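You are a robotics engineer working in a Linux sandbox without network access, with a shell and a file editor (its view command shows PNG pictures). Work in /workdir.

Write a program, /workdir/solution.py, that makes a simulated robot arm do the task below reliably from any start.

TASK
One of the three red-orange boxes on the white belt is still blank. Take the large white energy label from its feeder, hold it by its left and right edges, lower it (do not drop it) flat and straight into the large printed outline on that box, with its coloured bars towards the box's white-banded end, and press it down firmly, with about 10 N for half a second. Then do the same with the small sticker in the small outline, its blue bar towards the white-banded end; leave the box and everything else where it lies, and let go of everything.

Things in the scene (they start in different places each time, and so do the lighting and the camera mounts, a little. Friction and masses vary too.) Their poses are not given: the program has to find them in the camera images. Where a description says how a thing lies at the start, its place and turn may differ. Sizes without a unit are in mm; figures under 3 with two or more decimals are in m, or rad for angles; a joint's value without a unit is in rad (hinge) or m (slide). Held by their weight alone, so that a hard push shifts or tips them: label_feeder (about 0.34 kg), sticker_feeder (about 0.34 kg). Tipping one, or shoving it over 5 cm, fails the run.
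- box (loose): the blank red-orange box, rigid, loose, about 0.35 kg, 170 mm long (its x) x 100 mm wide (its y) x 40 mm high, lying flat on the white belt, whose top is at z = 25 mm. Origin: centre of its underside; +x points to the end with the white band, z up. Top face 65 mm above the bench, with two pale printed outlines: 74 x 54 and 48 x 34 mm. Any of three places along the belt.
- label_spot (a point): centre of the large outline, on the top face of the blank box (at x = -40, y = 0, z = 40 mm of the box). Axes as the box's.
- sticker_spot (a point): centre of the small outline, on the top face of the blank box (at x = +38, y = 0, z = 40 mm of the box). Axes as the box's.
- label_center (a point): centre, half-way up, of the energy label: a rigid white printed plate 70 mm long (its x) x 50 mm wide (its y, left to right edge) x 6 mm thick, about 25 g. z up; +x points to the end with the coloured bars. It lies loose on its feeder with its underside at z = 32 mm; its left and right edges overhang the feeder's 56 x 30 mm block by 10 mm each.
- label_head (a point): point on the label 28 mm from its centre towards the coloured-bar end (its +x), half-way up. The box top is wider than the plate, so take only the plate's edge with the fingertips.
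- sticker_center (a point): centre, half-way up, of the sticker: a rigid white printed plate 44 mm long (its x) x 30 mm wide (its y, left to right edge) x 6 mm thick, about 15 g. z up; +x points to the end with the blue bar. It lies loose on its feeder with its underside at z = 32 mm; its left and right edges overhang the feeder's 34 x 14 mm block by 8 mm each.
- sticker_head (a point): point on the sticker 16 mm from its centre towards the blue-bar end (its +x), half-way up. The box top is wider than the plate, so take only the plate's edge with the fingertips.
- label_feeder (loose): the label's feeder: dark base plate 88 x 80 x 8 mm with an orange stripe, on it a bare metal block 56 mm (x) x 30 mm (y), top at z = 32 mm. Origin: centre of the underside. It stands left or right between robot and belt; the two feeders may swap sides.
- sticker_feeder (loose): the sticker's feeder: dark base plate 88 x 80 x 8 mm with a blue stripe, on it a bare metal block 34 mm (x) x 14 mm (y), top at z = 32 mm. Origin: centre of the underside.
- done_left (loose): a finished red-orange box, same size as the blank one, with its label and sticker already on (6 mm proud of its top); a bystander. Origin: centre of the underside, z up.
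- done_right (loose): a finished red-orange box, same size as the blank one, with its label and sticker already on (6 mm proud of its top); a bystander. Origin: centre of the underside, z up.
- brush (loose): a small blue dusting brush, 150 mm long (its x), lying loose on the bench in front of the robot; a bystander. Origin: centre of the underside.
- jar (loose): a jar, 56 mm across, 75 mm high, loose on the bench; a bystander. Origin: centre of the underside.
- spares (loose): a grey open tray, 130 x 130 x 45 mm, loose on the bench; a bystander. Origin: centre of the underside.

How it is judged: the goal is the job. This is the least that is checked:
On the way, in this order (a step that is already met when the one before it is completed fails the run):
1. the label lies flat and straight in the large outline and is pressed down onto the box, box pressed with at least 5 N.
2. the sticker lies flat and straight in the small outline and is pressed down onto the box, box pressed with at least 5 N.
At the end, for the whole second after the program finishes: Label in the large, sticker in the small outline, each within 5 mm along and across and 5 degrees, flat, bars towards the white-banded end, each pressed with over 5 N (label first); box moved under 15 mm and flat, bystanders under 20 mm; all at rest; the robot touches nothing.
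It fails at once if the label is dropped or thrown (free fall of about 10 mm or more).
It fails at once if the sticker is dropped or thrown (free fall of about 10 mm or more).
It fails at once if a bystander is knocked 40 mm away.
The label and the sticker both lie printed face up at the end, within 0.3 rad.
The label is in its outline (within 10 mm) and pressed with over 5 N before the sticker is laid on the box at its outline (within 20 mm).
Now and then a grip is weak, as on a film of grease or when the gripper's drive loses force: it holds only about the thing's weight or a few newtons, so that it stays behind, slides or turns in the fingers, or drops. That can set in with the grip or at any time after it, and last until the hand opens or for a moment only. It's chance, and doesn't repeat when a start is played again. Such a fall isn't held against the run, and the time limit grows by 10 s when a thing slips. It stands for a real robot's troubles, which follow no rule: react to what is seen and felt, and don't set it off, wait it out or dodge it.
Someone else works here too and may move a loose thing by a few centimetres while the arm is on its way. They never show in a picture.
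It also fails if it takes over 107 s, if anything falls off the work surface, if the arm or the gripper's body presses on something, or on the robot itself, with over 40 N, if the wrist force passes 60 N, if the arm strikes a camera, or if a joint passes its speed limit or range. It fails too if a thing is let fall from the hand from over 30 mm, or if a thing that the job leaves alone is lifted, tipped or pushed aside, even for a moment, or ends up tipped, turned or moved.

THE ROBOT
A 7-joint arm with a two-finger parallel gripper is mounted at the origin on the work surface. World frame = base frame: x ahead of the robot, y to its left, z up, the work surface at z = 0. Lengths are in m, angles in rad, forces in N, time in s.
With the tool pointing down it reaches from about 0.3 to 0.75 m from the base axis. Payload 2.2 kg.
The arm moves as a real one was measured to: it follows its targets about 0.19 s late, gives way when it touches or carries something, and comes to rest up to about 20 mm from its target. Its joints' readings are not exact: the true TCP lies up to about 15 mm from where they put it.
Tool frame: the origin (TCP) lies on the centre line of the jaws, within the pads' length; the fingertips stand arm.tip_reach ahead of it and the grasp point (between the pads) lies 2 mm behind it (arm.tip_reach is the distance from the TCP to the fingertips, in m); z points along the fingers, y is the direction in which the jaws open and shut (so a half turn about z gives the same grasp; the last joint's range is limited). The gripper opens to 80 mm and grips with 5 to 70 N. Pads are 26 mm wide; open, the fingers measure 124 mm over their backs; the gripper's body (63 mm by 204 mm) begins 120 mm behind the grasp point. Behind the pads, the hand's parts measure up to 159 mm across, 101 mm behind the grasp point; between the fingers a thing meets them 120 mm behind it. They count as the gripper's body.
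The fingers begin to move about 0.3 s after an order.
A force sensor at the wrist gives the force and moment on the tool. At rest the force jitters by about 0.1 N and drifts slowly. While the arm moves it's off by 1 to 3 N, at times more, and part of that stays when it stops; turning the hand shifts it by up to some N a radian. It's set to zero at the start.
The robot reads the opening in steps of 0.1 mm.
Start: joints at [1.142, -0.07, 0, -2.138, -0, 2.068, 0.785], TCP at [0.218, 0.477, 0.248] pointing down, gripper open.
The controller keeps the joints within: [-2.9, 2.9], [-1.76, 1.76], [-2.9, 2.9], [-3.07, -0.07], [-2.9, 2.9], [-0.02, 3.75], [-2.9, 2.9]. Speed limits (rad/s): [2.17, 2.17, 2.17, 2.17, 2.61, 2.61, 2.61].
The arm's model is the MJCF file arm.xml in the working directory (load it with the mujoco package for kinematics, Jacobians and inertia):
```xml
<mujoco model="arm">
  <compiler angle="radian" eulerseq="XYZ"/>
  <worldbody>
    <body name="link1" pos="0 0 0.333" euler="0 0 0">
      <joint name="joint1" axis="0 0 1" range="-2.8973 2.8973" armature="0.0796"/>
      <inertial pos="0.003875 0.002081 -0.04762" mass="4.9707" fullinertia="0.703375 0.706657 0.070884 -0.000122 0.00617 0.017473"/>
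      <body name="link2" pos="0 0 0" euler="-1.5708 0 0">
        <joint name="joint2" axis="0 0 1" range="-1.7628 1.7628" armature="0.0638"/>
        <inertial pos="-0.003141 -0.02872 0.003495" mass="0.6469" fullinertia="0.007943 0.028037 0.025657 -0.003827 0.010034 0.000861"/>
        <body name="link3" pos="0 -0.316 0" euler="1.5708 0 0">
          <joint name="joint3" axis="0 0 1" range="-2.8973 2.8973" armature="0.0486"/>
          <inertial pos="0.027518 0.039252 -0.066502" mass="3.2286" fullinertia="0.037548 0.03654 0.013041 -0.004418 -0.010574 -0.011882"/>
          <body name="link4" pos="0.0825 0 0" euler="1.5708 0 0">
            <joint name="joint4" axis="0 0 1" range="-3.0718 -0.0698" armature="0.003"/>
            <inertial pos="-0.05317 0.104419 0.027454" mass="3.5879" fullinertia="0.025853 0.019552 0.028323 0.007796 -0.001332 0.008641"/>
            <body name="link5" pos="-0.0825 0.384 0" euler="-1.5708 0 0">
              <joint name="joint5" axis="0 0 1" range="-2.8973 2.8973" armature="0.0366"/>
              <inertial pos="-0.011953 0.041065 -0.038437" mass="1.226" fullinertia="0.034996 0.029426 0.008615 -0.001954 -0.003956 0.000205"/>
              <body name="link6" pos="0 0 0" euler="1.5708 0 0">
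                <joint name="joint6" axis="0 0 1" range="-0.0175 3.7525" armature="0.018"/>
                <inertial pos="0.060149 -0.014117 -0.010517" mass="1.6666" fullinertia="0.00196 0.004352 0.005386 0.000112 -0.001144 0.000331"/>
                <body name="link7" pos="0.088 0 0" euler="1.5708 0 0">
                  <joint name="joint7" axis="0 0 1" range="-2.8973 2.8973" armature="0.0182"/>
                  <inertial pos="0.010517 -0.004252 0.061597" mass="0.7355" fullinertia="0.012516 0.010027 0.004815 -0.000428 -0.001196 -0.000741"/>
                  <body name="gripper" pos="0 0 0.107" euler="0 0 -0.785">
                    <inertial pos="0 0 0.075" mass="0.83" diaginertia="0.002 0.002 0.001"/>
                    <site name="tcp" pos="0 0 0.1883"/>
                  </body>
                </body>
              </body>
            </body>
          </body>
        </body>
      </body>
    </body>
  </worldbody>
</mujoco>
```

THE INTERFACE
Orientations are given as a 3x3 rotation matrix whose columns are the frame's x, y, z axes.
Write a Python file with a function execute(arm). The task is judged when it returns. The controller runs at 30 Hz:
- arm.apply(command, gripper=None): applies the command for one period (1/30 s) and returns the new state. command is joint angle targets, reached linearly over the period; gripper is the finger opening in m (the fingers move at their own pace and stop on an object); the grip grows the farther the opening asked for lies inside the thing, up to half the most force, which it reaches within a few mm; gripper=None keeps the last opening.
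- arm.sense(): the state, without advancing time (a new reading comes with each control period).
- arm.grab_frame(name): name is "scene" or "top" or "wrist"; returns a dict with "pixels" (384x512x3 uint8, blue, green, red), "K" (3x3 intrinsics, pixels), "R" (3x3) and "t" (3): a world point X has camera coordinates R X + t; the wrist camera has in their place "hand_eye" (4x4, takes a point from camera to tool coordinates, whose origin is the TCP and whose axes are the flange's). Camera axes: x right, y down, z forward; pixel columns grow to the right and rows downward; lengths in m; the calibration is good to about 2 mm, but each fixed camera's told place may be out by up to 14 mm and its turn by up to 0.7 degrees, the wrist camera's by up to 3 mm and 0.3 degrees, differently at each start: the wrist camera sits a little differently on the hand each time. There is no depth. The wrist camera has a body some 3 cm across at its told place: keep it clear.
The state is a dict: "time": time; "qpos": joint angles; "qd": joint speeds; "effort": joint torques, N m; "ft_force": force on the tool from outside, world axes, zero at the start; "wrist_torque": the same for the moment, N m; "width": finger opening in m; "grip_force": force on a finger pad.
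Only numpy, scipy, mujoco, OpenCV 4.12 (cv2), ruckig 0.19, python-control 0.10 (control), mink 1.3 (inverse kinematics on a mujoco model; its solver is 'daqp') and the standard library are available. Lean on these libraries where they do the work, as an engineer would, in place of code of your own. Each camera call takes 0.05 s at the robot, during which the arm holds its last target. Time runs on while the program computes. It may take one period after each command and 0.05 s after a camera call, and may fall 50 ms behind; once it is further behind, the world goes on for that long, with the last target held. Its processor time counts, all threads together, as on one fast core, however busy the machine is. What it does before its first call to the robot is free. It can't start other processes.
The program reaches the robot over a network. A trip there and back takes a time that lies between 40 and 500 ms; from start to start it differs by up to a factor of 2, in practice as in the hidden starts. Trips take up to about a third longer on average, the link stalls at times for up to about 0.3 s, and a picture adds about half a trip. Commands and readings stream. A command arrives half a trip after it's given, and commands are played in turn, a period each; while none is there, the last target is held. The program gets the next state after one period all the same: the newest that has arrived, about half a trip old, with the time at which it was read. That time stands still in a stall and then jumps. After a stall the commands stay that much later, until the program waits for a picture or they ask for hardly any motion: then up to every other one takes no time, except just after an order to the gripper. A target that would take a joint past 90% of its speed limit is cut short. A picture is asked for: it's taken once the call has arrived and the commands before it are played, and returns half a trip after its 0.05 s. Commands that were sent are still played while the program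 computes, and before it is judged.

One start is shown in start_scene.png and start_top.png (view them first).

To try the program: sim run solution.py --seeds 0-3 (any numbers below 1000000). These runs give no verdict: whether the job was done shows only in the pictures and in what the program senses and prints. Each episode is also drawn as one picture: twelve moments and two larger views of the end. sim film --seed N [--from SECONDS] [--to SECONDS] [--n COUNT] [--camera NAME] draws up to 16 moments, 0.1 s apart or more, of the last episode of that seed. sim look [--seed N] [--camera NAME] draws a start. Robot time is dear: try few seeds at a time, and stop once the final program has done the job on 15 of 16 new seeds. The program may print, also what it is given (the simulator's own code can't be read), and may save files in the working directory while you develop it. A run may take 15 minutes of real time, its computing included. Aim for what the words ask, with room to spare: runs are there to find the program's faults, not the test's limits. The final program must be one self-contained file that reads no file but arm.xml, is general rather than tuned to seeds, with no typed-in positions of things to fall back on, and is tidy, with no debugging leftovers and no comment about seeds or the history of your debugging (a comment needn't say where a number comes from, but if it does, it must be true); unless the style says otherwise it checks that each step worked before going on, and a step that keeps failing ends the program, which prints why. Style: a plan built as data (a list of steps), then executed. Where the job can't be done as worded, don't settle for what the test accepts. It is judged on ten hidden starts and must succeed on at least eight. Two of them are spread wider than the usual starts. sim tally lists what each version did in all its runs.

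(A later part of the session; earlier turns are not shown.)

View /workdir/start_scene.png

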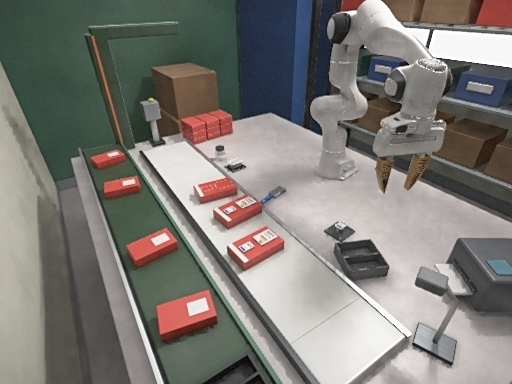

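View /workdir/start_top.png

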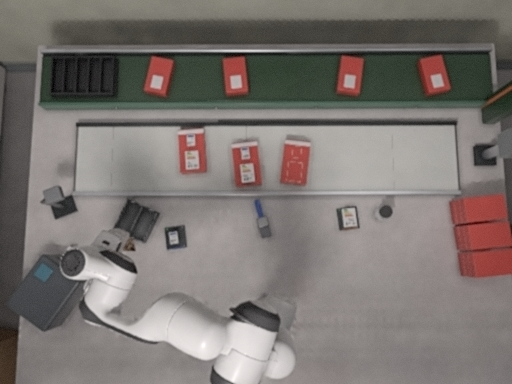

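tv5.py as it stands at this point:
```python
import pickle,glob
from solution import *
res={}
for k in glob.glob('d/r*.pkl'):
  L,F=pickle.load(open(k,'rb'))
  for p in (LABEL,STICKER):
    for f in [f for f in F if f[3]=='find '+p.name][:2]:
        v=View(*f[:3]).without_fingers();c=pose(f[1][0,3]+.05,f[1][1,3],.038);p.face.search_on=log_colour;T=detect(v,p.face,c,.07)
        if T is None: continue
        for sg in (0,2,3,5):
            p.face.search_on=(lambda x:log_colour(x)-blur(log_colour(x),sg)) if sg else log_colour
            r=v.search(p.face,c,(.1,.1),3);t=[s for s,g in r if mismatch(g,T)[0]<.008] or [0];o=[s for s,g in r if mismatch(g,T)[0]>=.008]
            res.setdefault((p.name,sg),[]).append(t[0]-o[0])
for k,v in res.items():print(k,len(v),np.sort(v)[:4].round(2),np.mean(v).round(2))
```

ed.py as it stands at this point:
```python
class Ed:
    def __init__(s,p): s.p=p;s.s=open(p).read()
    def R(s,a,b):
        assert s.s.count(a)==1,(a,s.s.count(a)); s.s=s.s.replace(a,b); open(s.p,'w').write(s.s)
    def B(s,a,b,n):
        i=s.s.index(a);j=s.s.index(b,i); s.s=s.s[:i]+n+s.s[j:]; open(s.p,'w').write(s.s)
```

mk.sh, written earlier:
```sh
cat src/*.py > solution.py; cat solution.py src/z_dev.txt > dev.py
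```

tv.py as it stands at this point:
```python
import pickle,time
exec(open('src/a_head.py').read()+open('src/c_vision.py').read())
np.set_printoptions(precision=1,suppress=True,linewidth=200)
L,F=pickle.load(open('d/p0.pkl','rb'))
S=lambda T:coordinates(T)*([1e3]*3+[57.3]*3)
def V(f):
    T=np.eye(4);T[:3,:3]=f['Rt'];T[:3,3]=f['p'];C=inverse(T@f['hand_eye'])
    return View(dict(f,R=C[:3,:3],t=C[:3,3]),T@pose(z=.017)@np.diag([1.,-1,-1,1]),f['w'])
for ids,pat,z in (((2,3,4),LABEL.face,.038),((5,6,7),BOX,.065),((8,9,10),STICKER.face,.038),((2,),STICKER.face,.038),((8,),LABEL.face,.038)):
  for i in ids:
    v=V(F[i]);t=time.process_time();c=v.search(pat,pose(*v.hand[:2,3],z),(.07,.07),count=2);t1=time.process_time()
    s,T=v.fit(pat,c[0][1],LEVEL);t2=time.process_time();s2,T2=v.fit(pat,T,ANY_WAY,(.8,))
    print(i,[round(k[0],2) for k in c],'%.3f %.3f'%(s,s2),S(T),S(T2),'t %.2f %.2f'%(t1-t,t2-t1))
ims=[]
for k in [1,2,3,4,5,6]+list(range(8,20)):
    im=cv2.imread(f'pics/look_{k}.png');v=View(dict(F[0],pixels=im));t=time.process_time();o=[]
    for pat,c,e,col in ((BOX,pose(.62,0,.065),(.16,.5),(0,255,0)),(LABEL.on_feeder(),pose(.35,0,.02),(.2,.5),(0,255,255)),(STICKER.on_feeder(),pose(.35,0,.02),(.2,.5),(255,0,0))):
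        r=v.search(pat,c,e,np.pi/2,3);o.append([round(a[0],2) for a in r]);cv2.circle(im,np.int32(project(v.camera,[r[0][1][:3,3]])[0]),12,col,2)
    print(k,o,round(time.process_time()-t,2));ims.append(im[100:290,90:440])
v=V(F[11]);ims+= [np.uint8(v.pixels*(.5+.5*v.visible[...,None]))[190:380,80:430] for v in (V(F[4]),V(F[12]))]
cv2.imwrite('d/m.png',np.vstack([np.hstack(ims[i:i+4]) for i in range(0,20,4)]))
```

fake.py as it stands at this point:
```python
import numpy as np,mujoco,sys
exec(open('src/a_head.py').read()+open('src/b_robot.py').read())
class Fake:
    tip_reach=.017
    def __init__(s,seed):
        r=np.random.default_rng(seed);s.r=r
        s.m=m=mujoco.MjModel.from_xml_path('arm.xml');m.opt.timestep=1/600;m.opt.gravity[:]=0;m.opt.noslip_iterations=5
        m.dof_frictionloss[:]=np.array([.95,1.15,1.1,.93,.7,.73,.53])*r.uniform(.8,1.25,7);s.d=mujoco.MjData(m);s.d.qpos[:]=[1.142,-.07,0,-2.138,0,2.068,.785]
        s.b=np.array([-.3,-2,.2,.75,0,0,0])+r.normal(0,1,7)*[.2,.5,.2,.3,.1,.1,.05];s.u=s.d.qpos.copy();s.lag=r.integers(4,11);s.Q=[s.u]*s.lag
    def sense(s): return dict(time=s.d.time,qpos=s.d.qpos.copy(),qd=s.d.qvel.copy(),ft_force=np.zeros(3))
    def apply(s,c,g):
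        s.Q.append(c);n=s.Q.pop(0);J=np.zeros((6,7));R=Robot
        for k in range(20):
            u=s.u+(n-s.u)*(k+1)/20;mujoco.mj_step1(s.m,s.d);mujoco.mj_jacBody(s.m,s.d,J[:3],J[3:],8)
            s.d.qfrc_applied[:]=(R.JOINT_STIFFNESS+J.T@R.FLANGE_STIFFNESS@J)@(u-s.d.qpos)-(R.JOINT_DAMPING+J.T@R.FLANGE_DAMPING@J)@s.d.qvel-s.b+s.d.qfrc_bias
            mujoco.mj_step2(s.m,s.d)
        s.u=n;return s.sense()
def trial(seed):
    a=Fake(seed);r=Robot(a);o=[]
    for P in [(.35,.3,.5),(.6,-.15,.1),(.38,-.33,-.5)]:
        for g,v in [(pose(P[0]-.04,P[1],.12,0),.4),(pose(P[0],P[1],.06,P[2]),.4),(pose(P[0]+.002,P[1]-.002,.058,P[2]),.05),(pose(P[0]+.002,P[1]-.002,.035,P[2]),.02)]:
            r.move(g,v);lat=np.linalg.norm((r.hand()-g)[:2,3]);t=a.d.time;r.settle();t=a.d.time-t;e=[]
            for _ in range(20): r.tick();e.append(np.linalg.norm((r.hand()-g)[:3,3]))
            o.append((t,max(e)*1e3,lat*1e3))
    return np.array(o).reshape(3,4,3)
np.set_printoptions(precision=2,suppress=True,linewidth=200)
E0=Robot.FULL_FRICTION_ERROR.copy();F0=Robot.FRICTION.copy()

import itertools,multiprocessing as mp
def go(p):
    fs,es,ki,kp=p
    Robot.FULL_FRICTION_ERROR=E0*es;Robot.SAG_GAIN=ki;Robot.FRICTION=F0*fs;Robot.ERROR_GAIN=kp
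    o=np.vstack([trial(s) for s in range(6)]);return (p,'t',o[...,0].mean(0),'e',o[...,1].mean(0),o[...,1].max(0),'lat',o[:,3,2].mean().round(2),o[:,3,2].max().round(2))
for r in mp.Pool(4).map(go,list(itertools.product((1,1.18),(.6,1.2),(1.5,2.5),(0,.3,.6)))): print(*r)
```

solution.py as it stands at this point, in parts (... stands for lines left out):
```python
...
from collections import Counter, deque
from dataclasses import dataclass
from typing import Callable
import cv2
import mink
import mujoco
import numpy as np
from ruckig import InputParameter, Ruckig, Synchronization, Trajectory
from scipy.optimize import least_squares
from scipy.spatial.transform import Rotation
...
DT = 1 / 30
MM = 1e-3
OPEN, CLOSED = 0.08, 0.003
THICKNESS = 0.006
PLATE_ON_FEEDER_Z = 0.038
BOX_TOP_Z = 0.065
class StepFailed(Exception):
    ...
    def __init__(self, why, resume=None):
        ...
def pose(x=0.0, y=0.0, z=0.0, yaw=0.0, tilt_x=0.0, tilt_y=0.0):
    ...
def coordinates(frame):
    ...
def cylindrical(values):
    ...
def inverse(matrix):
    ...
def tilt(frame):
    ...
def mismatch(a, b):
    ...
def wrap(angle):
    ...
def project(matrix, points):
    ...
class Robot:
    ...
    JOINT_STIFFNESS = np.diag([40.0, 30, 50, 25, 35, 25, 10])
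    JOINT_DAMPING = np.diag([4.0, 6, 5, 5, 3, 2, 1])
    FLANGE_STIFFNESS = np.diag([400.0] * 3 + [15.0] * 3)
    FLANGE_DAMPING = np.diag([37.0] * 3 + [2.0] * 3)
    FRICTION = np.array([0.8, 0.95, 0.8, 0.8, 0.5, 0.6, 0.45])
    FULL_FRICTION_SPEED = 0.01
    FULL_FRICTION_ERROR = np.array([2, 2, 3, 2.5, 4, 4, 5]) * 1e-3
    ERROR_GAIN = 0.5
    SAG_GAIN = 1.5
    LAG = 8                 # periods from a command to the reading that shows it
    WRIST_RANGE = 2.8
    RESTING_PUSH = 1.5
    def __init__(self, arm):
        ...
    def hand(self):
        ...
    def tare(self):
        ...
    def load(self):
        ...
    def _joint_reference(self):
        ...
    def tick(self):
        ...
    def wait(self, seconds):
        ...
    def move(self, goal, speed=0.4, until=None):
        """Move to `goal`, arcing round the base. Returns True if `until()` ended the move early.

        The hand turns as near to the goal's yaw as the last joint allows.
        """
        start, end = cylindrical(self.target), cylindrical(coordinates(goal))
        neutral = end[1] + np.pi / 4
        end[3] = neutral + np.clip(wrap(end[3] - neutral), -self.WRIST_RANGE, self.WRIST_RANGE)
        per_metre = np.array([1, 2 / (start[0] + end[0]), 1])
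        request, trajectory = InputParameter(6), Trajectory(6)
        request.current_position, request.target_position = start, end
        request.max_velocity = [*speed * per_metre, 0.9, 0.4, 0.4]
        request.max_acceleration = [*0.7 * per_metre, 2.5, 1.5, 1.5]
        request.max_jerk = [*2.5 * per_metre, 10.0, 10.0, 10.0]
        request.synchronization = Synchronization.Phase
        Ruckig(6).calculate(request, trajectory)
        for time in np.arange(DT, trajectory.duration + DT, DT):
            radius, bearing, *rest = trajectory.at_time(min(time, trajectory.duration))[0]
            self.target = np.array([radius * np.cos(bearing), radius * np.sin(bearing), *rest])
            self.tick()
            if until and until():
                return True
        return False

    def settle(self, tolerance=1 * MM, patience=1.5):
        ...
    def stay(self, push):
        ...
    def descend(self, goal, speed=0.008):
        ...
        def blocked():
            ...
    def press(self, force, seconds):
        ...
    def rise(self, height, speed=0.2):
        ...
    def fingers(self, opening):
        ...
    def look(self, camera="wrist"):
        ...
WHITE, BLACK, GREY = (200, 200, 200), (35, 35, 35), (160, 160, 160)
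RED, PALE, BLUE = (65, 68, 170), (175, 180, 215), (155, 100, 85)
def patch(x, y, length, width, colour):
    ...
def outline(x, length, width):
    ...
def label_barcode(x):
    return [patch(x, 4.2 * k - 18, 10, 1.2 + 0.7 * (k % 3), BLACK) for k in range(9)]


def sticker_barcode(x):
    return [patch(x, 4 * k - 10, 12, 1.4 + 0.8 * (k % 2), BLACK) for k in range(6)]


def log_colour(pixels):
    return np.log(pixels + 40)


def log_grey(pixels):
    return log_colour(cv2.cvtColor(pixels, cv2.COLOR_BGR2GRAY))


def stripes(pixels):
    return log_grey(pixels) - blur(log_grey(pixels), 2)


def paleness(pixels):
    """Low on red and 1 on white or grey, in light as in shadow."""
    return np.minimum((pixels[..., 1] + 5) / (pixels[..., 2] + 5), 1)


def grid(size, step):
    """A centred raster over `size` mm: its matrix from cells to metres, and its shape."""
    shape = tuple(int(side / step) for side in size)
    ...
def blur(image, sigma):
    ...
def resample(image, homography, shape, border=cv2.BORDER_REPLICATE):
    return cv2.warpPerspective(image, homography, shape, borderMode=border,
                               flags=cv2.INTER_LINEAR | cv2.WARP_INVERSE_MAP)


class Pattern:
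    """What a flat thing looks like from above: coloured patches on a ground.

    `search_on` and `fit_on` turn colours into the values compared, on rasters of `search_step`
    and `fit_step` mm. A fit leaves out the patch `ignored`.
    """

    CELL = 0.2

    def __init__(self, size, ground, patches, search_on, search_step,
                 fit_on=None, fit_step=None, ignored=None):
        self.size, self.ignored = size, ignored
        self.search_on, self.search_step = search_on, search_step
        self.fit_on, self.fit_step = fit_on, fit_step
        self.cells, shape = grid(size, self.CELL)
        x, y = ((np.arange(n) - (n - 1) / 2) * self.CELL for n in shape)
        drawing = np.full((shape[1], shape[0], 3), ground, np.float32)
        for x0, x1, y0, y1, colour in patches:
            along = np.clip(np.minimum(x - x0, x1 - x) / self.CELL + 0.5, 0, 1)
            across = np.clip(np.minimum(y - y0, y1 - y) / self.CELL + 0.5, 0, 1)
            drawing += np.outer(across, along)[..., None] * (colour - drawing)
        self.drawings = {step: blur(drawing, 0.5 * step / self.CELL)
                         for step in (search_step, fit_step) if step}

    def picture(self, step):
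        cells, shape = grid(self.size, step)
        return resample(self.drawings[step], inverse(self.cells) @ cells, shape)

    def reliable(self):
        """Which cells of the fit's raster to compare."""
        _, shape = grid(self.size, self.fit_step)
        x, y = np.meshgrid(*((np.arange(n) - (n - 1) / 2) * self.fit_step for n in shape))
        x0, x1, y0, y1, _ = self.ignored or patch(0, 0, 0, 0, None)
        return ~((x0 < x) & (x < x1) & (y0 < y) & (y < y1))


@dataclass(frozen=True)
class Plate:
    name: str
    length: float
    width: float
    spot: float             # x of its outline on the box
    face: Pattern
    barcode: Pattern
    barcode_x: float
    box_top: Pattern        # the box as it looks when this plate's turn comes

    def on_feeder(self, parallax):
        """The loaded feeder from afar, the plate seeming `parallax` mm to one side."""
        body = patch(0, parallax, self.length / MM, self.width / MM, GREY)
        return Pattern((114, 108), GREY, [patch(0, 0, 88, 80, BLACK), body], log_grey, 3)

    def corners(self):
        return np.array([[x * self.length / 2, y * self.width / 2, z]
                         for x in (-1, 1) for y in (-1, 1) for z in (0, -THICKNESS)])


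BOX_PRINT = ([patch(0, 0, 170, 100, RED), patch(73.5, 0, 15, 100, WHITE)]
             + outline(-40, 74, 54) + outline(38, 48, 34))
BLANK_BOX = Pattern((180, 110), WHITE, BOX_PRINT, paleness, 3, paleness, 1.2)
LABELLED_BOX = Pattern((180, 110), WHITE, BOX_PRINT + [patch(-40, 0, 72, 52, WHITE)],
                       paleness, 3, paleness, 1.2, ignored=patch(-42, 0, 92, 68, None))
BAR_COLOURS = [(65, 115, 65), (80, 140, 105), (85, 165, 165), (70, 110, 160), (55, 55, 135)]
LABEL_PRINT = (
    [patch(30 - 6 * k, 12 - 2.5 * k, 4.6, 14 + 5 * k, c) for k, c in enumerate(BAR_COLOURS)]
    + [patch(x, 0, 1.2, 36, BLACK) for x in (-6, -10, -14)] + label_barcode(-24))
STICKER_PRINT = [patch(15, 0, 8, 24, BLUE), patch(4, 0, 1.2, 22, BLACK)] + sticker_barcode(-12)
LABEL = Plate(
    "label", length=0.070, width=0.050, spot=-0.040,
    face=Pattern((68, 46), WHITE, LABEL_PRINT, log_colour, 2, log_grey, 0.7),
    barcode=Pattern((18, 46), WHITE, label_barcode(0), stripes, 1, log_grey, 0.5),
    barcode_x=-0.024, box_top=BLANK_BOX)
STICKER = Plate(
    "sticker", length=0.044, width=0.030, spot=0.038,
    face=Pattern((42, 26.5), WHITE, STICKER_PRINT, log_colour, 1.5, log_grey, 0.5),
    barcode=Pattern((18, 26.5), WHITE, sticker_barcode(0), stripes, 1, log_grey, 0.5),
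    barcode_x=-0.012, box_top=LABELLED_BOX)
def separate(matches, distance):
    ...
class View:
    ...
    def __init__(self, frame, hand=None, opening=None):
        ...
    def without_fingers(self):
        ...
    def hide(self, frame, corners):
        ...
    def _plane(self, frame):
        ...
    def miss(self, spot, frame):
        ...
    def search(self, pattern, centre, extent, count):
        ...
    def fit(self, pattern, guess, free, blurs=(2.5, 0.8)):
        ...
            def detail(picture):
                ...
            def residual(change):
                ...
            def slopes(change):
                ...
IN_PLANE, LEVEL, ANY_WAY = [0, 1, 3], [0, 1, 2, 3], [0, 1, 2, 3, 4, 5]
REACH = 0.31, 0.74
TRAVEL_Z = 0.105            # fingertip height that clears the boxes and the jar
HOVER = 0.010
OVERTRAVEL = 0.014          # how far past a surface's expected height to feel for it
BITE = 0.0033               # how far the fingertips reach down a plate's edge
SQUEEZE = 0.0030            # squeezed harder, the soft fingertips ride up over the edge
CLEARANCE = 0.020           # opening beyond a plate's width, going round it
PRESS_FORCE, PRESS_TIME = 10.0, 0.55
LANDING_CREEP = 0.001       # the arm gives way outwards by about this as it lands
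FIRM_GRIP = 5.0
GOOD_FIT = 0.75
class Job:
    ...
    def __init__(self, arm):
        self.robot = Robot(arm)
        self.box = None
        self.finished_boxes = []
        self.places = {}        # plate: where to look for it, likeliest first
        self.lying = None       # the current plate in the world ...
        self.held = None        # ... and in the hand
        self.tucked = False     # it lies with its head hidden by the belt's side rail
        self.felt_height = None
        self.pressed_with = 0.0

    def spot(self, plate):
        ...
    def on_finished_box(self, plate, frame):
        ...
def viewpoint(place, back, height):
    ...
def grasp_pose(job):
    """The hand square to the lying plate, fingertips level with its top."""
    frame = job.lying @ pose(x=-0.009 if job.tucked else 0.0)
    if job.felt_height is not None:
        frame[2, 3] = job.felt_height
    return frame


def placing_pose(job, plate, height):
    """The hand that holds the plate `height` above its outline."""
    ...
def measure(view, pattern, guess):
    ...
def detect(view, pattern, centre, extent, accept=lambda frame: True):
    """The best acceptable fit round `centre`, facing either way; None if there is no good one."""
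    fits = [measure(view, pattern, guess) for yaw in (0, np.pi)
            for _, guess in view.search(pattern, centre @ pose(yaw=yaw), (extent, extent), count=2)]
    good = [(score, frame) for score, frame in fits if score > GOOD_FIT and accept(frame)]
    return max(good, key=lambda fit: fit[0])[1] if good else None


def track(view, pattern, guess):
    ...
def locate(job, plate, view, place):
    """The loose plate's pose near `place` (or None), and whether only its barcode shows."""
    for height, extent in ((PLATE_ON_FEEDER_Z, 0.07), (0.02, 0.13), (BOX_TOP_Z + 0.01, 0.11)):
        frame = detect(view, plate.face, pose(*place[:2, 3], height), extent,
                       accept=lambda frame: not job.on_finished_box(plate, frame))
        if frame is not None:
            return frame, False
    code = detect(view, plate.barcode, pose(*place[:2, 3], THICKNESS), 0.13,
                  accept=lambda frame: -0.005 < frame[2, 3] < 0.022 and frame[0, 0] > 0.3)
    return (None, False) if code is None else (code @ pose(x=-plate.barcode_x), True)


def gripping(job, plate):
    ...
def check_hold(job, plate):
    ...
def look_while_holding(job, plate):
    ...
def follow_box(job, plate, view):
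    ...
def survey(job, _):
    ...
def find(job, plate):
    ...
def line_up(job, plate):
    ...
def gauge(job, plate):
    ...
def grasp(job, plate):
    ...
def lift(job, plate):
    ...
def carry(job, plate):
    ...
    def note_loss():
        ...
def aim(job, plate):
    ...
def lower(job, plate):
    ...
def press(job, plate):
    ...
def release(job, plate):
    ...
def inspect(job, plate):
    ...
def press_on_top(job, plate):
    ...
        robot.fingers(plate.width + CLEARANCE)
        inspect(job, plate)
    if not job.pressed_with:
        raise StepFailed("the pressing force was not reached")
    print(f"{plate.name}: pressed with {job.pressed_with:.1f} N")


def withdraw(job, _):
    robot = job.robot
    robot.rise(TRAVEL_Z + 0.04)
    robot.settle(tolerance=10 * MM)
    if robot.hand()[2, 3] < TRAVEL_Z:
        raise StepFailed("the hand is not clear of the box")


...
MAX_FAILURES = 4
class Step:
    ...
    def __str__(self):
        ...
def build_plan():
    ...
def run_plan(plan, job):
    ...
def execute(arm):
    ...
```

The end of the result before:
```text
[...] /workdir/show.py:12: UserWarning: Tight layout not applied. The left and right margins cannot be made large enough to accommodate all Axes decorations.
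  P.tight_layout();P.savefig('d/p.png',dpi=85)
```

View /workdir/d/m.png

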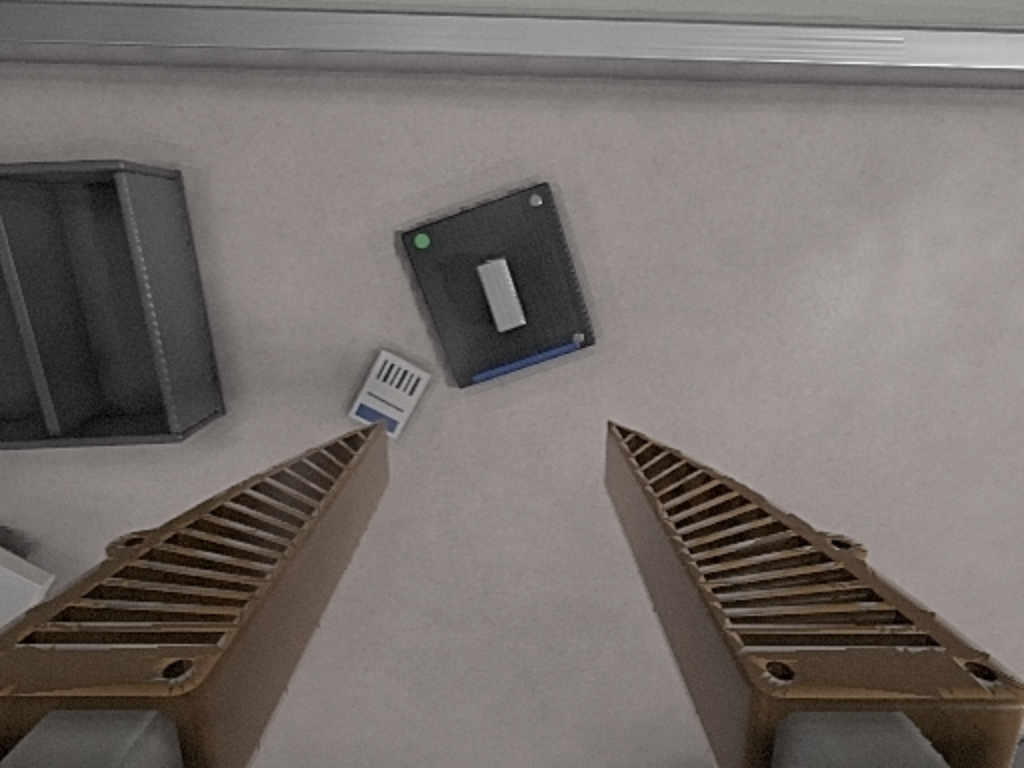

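```bash
cd /workdir; cat > tv5.py <<'E'
import pickle,glob
from solution import *
for k,p,g in (('76670',STICKER,pose(.308,.488,.01,2.62)),('26205',STICKER,pose(.4455,.0835,.01,-.33)),('38500',LABEL,pose(.4443,.1053,.009,-.3))):
    L,F=pickle.load(open(f'd/r{k}.pkl','rb'));f=[f for f in F if f[3]=='find '+p.name][1]
    v=View(*f[:3]).without_fingers();c=pose(f[1][0,3]+.05,f[1][1,3],.02)
    for sg in (0,1.5,2,3,5):
        p.face.search_on=(lambda x:log_colour(x)-blur(log_colour(x),sg)) if sg else log_colour
        r=v.search(p.face,c@pose(yaw=0 if g[0,0]>0 else np.pi),(.13,.13),6);print(k,sg,[('*' if mismatch(q,g)[0]<.012 else '')+'%.2f'%s for s,q in r])
E
python tv5.py
```

```text
76670 0 ['0.65', '0.55', '0.51', '0.51', '0.50', '*0.49']
76670 1.5 ['*0.73', '0.47', '0.45', '0.43', '0.43', '0.42']
76670 2 ['*0.72', '0.48', '0.47', '0.45', '0.45', '0.44']
76670 3 ['*0.73', '0.53', '0.52', '0.50', '0.50', '0.50']
76670 5 ['*0.76', '0.58', '0.56', '0.56', '0.53', '0.52']
26205 0 ['*0.79', '0.56', '0.56', '0.55', '0.51', '0.50']
26205 1.5 ['*0.78', '0.51', '0.46', '0.46', '0.45', '0.44']
26205 2 ['*0.80', '0.49', '0.49', '0.48', '0.46', '0.46']
26205 3 ['*0.81', '0.57', '0.49', '0.49', '0.48', '0.48']
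26205 5 ['*0.82', '0.60', '0.55', '0.52', '0.52', '0.50']
38500 0 ['*0.66', '0.51', '0.50', '0.47', '0.46', '0.46']
38500 1.5 ['*0.62', '0.45', '0.43', '0.43', '0.41', '0.40']
38500 2 ['*0.64', '0.51', '0.44', '0.43', '0.42', '0.42']
38500 3 ['*0.66', '0.53', '0.46', '0.46', '0.45', '0.42']
38500 5 ['*0.69', '0.48', '0.47', '0.46', '0.43', '0.42']
```

```bash
cd /workdir; python - <<'E'
from ed import Ed
e=Ed('src/c_vision.py')
e.B("def log_colour","def paleness",'''def log_grey(pixels):
    return np.log(cv2.cvtColor(pixels, cv2.COLOR_BGR2GRAY) + 40)


def fine_print(pixels):
    """Colour contrast with the near surroundings, which lighting hardly changes."""
    logs = np.log(pixels + 40)
    return logs - blur(logs, 2)


''')
e.s=e.s.replace(", stripes,",", fine_print,").replace(", log_colour,",", fine_print,");e.R("def paleness","def paleness")
e=Ed('src/b_robot.py')
e.R('''        neutral = end[1] + np.pi / 4
        end[3] = neutral + np.clip(wrap(end[3] - neutral), -self.WRIST_RANGE, self.WRIST_RANGE)
''','''        wrist = np.clip(self.wrist_angle(goal), -self.WRIST_RANGE, self.WRIST_RANGE)
        end[3] = end[1] + np.pi / 4 - wrist
''')
e.R("    def move(",'''    @staticmethod
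    def wrist_angle(goal):
        """The last joint's angle with the hand at `goal`."""
        _, bearing, _, yaw = cylindrical(coordinates(goal))[:4]
        return wrap(bearing + np.pi / 4 - yaw)

    def move(''')
e=Ed('src/d_steps.py')
e.R('''fingertips level with its top."""''','''fingertips level with its top.

    If the wrist cannot turn that far, the hand faces the other way, provided it can at the box.
    """''')
e.R('''        frame[2, 3] = job.felt_height
''','''        frame[2, 3] = job.felt_height
    half_turn = pose(yaw=np.pi)
    if (abs(Robot.wrist_angle(frame)) > Robot.WRIST_RANGE + 0.05
            and abs(Robot.wrist_angle(job.box @ half_turn)) < Robot.WRIST_RANGE - 0.08):
        return frame @ half_turn
''')
e.R("(extent, extent), count=2","(extent, extent), count=3")
e.R(" < 0.022 and frame[0, 0] > 0.3)"," < 0.022)")
e.R("# it lies with its head hidden by the belt's side rail","# its head is hidden, as under the belt's side rail")
e.R("def withdraw(job, _):\n",'def withdraw(job, _):\n    """Leave the hand at rest, well clear of everything."""\n')
E
sh mk.sh; python -m pyflakes solution.py 2>&1 | head; awk 'length>100' solution.py; md5sum solution.py; sim run solution.py --seeds 100-103
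```

```text
867b6e7429051e0ae770de94a18b1365  solution.py
seed 100: ran (59.66 s, 2.69 s of it while the program computed)
  peaks (forces smoothed over 0.04 s; joint_speed as a share of its limit): {'wrist_N': 9.95, 'joint_speed': 0.38}
  printed:
    label: lies 0.3 mm, 0.3 deg off its outline's centre
    label: pressed with 9.8 N
    sticker: lies 1.1 mm, 0.0 deg off its outline's centre
    sticker: pressed with 9.7 N
    Done: label and sticker are on the box.
seed 101: ran (57.96 s, 2.73 s of it while the program computed)
  peaks (forces smoothed over 0.04 s; joint_speed as a share of its limit): {'wrist_N': 10.3, 'joint_speed': 0.4}
  printed:
    label: lies 0.6 mm, 0.1 deg off its outline's centre
    label: pressed with 9.5 N
    sticker: lies 1.1 mm, 0.2 deg off its outline's centre
    sticker: pressed with 10.5 N
    Done: label and sticker are on the box.
seed 102: ran (55.08 s, 2.62 s of it while the program computed)
  peaks (forces smoothed over 0.04 s; joint_speed as a share of its limit): {'wrist_N': 9.78, 'joint_speed': 0.45}
  printed:
    label: lies 1.9 mm, 0.7 deg off its outline's centre
    label: pressed with 9.4 N
    sticker: lies 0.6 mm, 0.2 deg off its outline's centre
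    sticker: pressed with 9.6 N
    Done: label and sticker are on the box.
seed 103: ran (65.51 s, 2.57 s of it while the program computed)
  peaks (forces smoothed over 0.04 s; joint_speed as a share of its limit): {'wrist_N': 10.23, 'joint_speed': 0.37}
  printed:
    label: lies 0.7 mm, 0.0 deg off its outline's centre
    label: pressed with 10.5 N
    sticker: lies 1.9 mm, 0.0 deg off its outline's centre
    sticker: pressed with 9.4 N
    Done: label and sticker are on the box.
seed 100 drawn, picture: /workdir/pics/film_38_100.png
seed 101 drawn, picture: /workdir/pics/film_38_101.png
seed 102 drawn, picture: /workdir/pics/film_38_102.png
seed 103 drawn, picture: /workdir/pics/film_38_103.png
4 run
```

View /workdir/pics/film_38_103.png

```bash
cd /workdir; sim run solution.py --seeds 104-109
```

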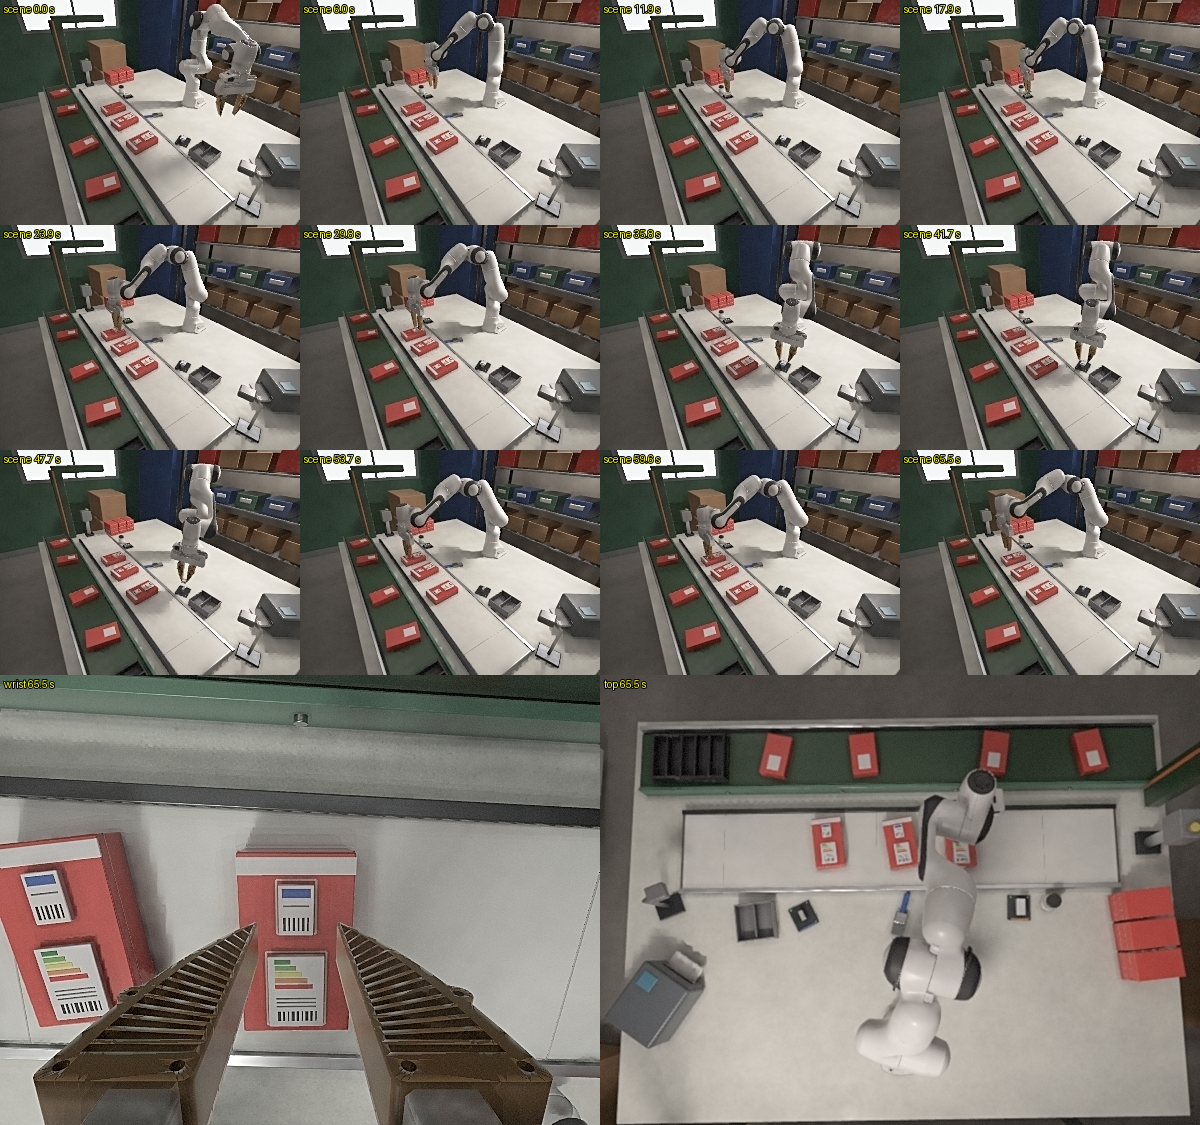

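```text
seed 104: ran (64.01 s, 2.75 s of it while the program computed)
  peaks (forces smoothed over 0.04 s; joint_speed as a share of its limit): {'wrist_N': 10.12, 'joint_speed': 0.41}
  printed:
    label: lies 0.4 mm, 0.1 deg off its outline's centre
    label: pressed with 9.8 N
    sticker: lies 1.4 mm, 0.2 deg off its outline's centre
    sticker: pressed with 10.5 N
    Done: label and sticker are on the box.
seed 105: ran (57.59 s, 2.77 s of it while the program computed)
  peaks (forces smoothed over 0.04 s; joint_speed as a share of its limit): {'wrist_N': 10.37, 'joint_speed': 0.36}
  printed:
    label: lies 0.7 mm, 0.3 deg off its outline's centre
    label: pressed with 9.6 N
    sticker: lies 0.1 mm, 0.1 deg off its outline's centre
    sticker: pressed with 10.5 N
    Done: label and sticker are on the box.
seed 106: ran (60.01 s, 2.66 s of it while the program computed)
  peaks (forces smoothed over 0.04 s; joint_speed as a share of its limit): {'wrist_N': 9.89, 'joint_speed': 0.5}
  printed:
    label: lies 0.3 mm, 0.1 deg off its outline's centre
    label: pressed with 10.2 N
    sticker: lies 1.1 mm, 0.1 deg off its outline's centre
    sticker: pressed with 9.8 N
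    Done: label and sticker are on the box.
seed 107: ran (61.99 s, 2.96 s of it while the program computed)
  peaks (forces smoothed over 0.04 s; joint_speed as a share of its limit): {'wrist_N': 10.07, 'joint_speed': 0.39}
  printed:
    label: lies 0.2 mm, 0.2 deg off its outline's centre
    label: pressed with 9.3 N
    sticker: lies 0.9 mm, 0.1 deg off its outline's centre
    sticker: pressed with 9.9 N
    Done: label and sticker are on the box.
seed 108: ran (62.66 s, 2.58 s of it while the program computed)
  peaks (forces smoothed over 0.04 s; joint_speed as a share of its limit): {'wrist_N': 9.98, 'joint_speed': 0.4}
  printed:
    label: lies 0.9 mm, 0.4 deg off its outline's centre
    label: pressed with 9.4 N
    sticker: lies 1.2 mm, 0.0 deg off its outline's centre
    sticker: pressed with 9.7 N
    Done: label and sticker are on the box.
seed 109: ran (58.43 s, 2.56 s of it while the program computed)
  peaks (forces smoothed over 0.04 s; joint_speed as a share of its limit): {'wrist_N': 10.35, 'joint_speed': 0.36}
  printed:
    label: lies 1.2 mm, 0.0 deg off its outline's centre
    label: pressed with 9.8 N
    sticker: lies 1.2 mm, 0.3 deg off its outline's centre
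    sticker: pressed with 10.6 N
    Done: label and sticker are on the box.
seed 104 drawn, picture: /workdir/pics/film_44_104.png
seed 105 drawn, picture: /workdir/pics/film_44_105.png
seed 106 drawn, picture: /workdir/pics/film_44_106.png
seed 107 drawn, picture: /workdir/pics/film_44_107.png
seed 108 drawn, picture: /workdir/pics/film_44_108.png
seed 109 drawn, picture: /workdir/pics/film_44_109.png
6 run
```

```bash
cd /workdir; sim run solution.py --seeds 110-115; python -c "
import cv2,glob,numpy as np
I=[];D=[]
for s in range(100,116):
    m=cv2.imread(glob.glob(f'pics/film_*_{s}.png')[0]);T=lambda a:cv2.putText(a,str(s),(3,40),0,.7,(0,255,255),2)
    I.append(T(cv2.resize(m[825:1055,215:385],None,fx=1.4,fy=1.4,interpolation=cv2.INTER_CUBIC)))
    D.append(T(cv2.resize(np.hstack([m[70:215,85:245],m[520:665,985:1145]]),(476,216),interpolation=cv2.INTER_CUBIC)))
cv2.imwrite('d/m.png',np.vstack([np.hstack(I[:8]),np.hstack(I[8:])]+[np.hstack(D[i:i+4]) for i in range(0,16,4)]))"; sim tally; md5sum solution.py; grep -nE "seed|pickle|open\(|INJECT" solution.py
```

View /workdir/d/m.png

```text
seed 110: ran (58.28 s, 2.46 s of it while the program computed)
  peaks (forces smoothed over 0.04 s; joint_speed as a share of its limit): {'wrist_N': 9.92, 'joint_speed': 0.47}
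  printed:
    label: lies 1.1 mm, 0.0 deg off its outline's centre
    label: pressed with 9.5 N
    sticker: lies 0.9 mm, 0.0 deg off its outline's centre
    sticker: pressed with 10.1 N
    Done: label and sticker are on the box.
seed 111: ran (61.57 s, 2.41 s of it while the program computed)
  peaks (forces smoothed over 0.04 s; joint_speed as a share of its limit): {'wrist_N': 10.1, 'joint_speed': 0.37}
  printed:
    label: lies 1.2 mm, 0.2 deg off its outline's centre
    label: pressed with 10.4 N
    sticker: lies 0.5 mm, 0.1 deg off its outline's centre
    sticker: pressed with 10.1 N
    Done: label and sticker are on the box.
seed 112: ran (55.2 s, 2.69 s of it while the program computed)
  peaks (forces smoothed over 0.04 s; joint_speed as a share of its limit): {'wrist_N': 9.81, 'joint_speed': 0.43}
  printed:
    label: lies 0.4 mm, 0.2 deg off its outline's centre
    label: pressed with 9.3 N
    sticker: lies 0.9 mm, 0.0 deg off its outline's centre
    sticker: pressed with 9.5 N
    Done: label and sticker are on the box.
seed 113: ran (57.33 s, 3.03 s of it while the program computed)
  peaks (forces smoothed over 0.04 s; joint_speed as a share of its limit): {'wrist_N': 10.42, 'joint_speed': 0.35}
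  printed:
    label: lies 1.8 mm, 0.4 deg off its outline's centre
    label: pressed with 9.0 N
    sticker: lies 0.9 mm, 0.4 deg off its outline's centre
    sticker: pressed with 10.3 N
    Done: label and sticker are on the box.
seed 114: ran (57.92 s, 3.12 s of it while the program computed)
  peaks (forces smoothed over 0.04 s; joint_speed as a share of its limit): {'wrist_N': 9.63, 'joint_speed': 0.35}
  printed:
    label: lies 1.4 mm, 0.1 deg off its outline's centre
    label: pressed with 9.9 N
    sticker: lies 1.0 mm, 0.2 deg off its outline's centre
    sticker: pressed with 9.4 N
    Done: label and sticker are on the box.
seed 115: ran (57.58 s, 2.78 s of it while the program computed)
  peaks (forces smoothed over 0.04 s; joint_speed as a share of its limit): {'wrist_N': 9.6, 'joint_speed': 0.4}
  printed:
    label: lies 0.3 mm, 0.0 deg off its outline's centre
    label: pressed with 9.3 N
    sticker: lies 1.2 mm, 0.2 deg off its outline's centre
    sticker: pressed with 9.7 N
    Done: label and sticker are on the box.
seed 110 drawn, picture: /workdir/pics/film_50_110.png
seed 111 drawn, picture: /workdir/pics/film_50_111.png
seed 112 drawn, picture: /workdir/pics/film_50_112.png
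seed 113 drawn, picture: /workdir/pics/film_50_113.png
seed 114 drawn, picture: /workdir/pics/film_50_114.png
seed 115 drawn, picture: /workdir/pics/film_50_115.png
6 run
versions 1-2: 2 runs
version 3, dev.py: 1 runs, on seeds 0; peak wrist force 6 N, highest fall 4 mm, largest shift of a thing to be left alone 4 mm
version 4, dev.py: 1 runs, on seeds 0; peak wrist force 10 N, highest fall 0 mm, largest shift of a thing to be left alone 0 mm
version 5, dev.py: 3 runs, on seeds 1-3; peak wrist force 6 N, highest fall 0 mm, largest shift of a thing to be left alone 0 mm
version 6, dev.py: 3 runs, on seeds 1-3; peak wrist force 10 N, highest fall 0 mm, largest shift of a thing to be left alone 0 mm
version 7, dev.py: 6 runs, on seeds 4-9; peak wrist force 10 N, highest fall 0 mm, largest shift of a thing to be left alone 9 mm
version 8, dev_drop.py: 5 runs, on seeds 10-14; peak wrist force 4 N, highest fall 0 mm, largest shift of a thing to be left alone 0 mm
version 9, dev_drop.py: 5 runs, on seeds 10-14; peak wrist force 10 N, highest fall 82 mm, largest shift of a thing to be left alone 0 mm
version 10, dev_drop.py: 5 runs, on seeds 12,14-17; peak wrist force 10 N, highest fall 62 mm, largest shift of a thing to be left alone 0 mm
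version 11, dev_drop.py: 1 runs, on seeds 12; peak wrist force 10 N, highest fall 63 mm, largest shift of a thing to be left alone 1 mm
version 12, dev_shift.py: 1 runs, on seeds 18; peak wrist force 10 N, highest fall 0 mm, largest shift of a thing to be left alone 0 mm
version 13, dev_shift.py: 1 runs, on seeds 19; peak wrist force 10 N, highest fall 3 mm, largest shift of a thing to be left alone 3 mm
version 14, solution.py as it stands: 16 runs, on seeds 100-115; peak wrist force 10 N, highest fall 0 mm, largest shift of a thing to be left alone 0 mm
867b6e7429051e0ae770de94a18b1365  solution.py
```

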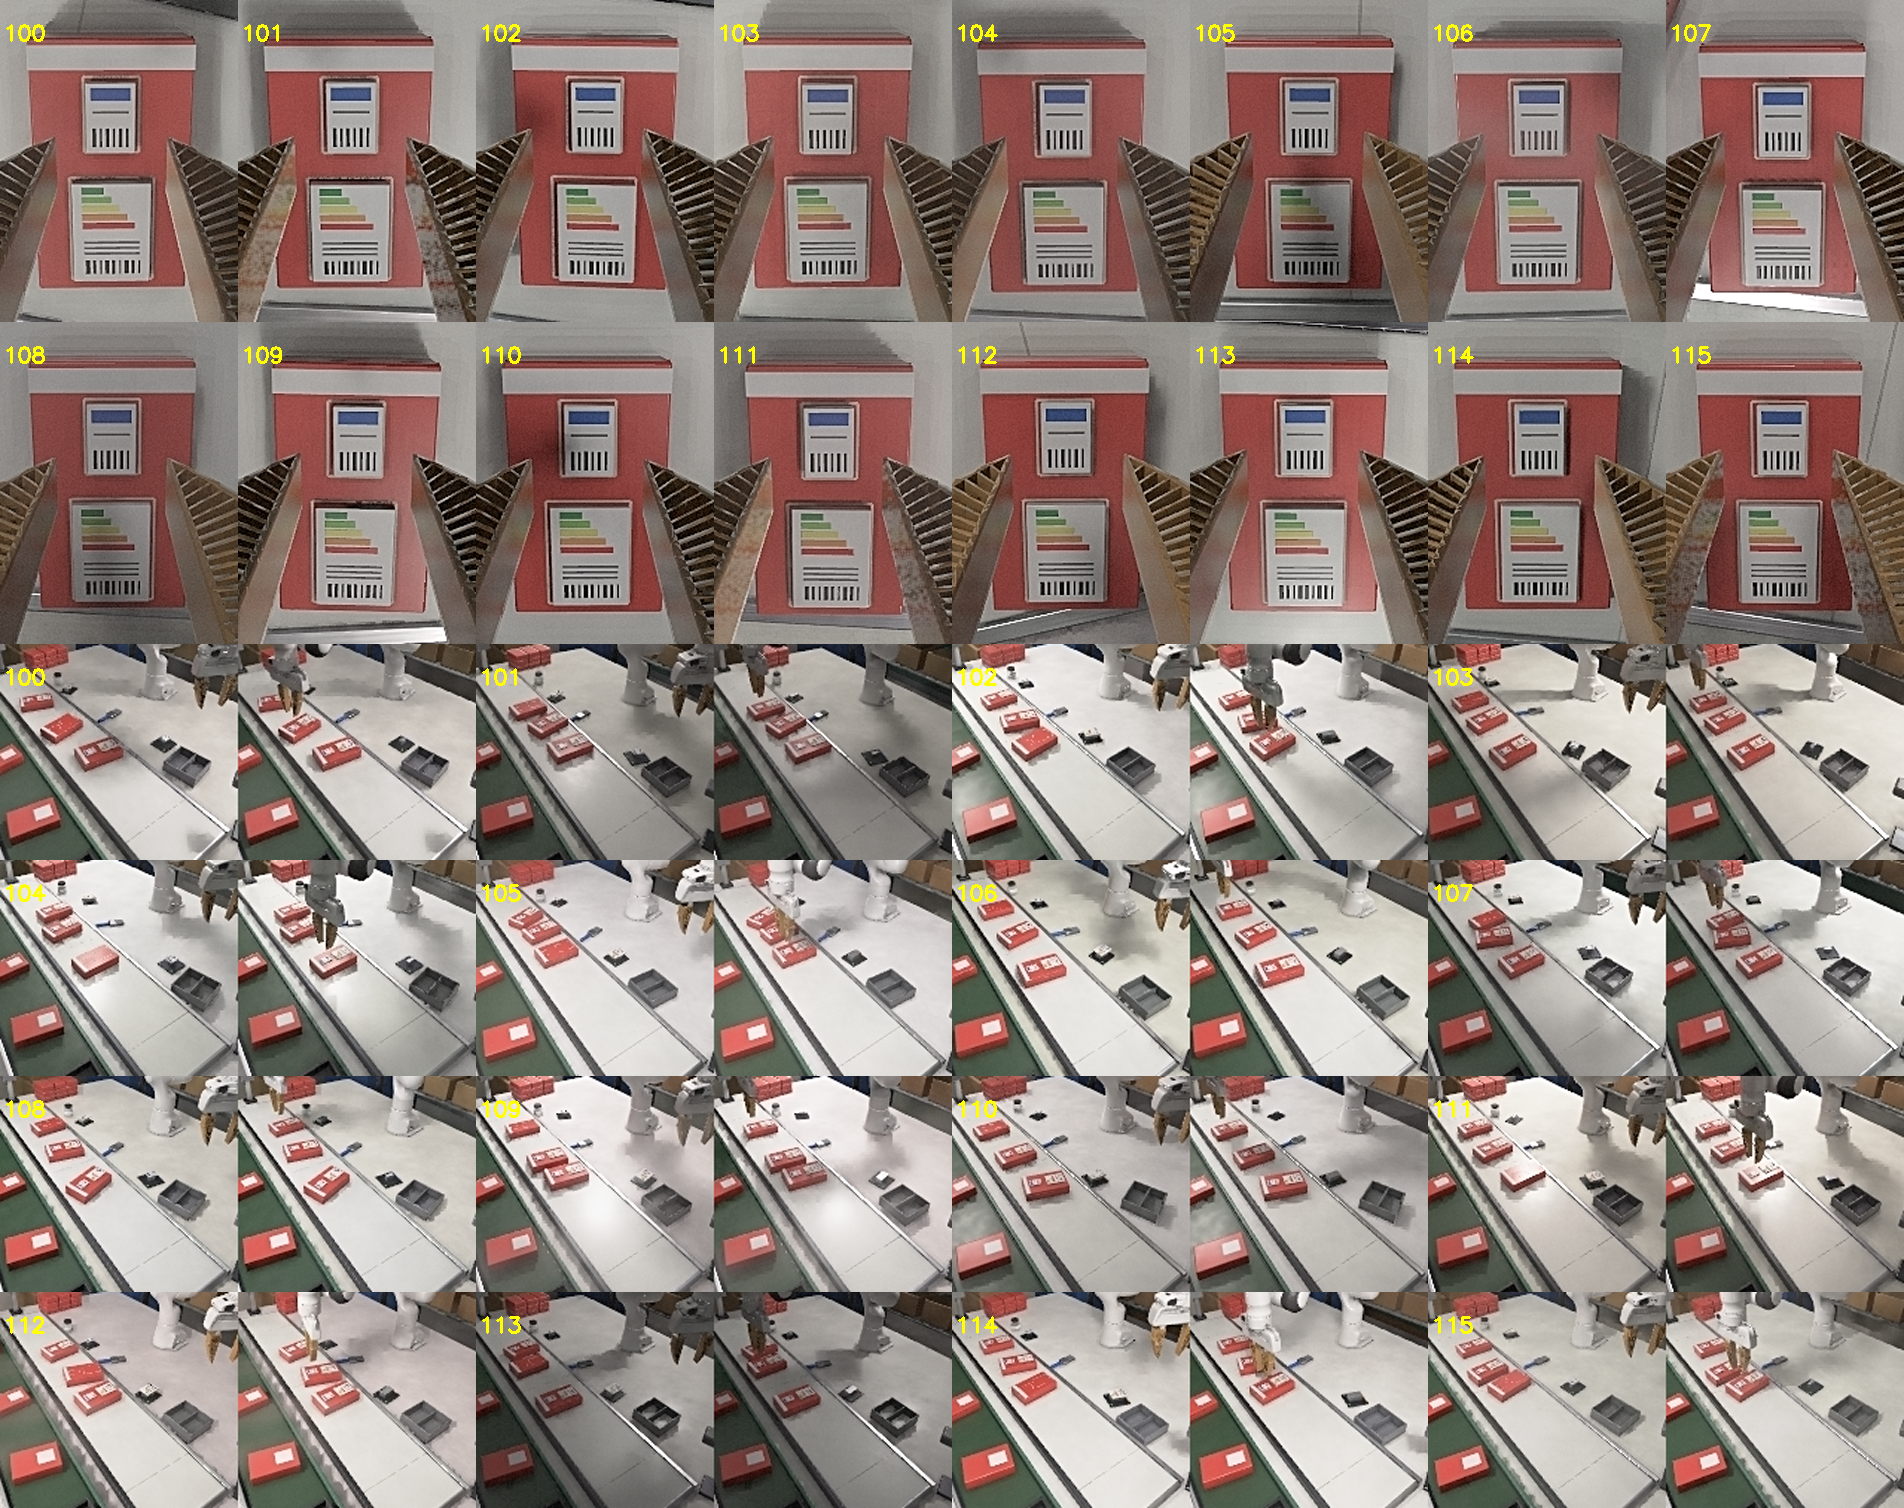

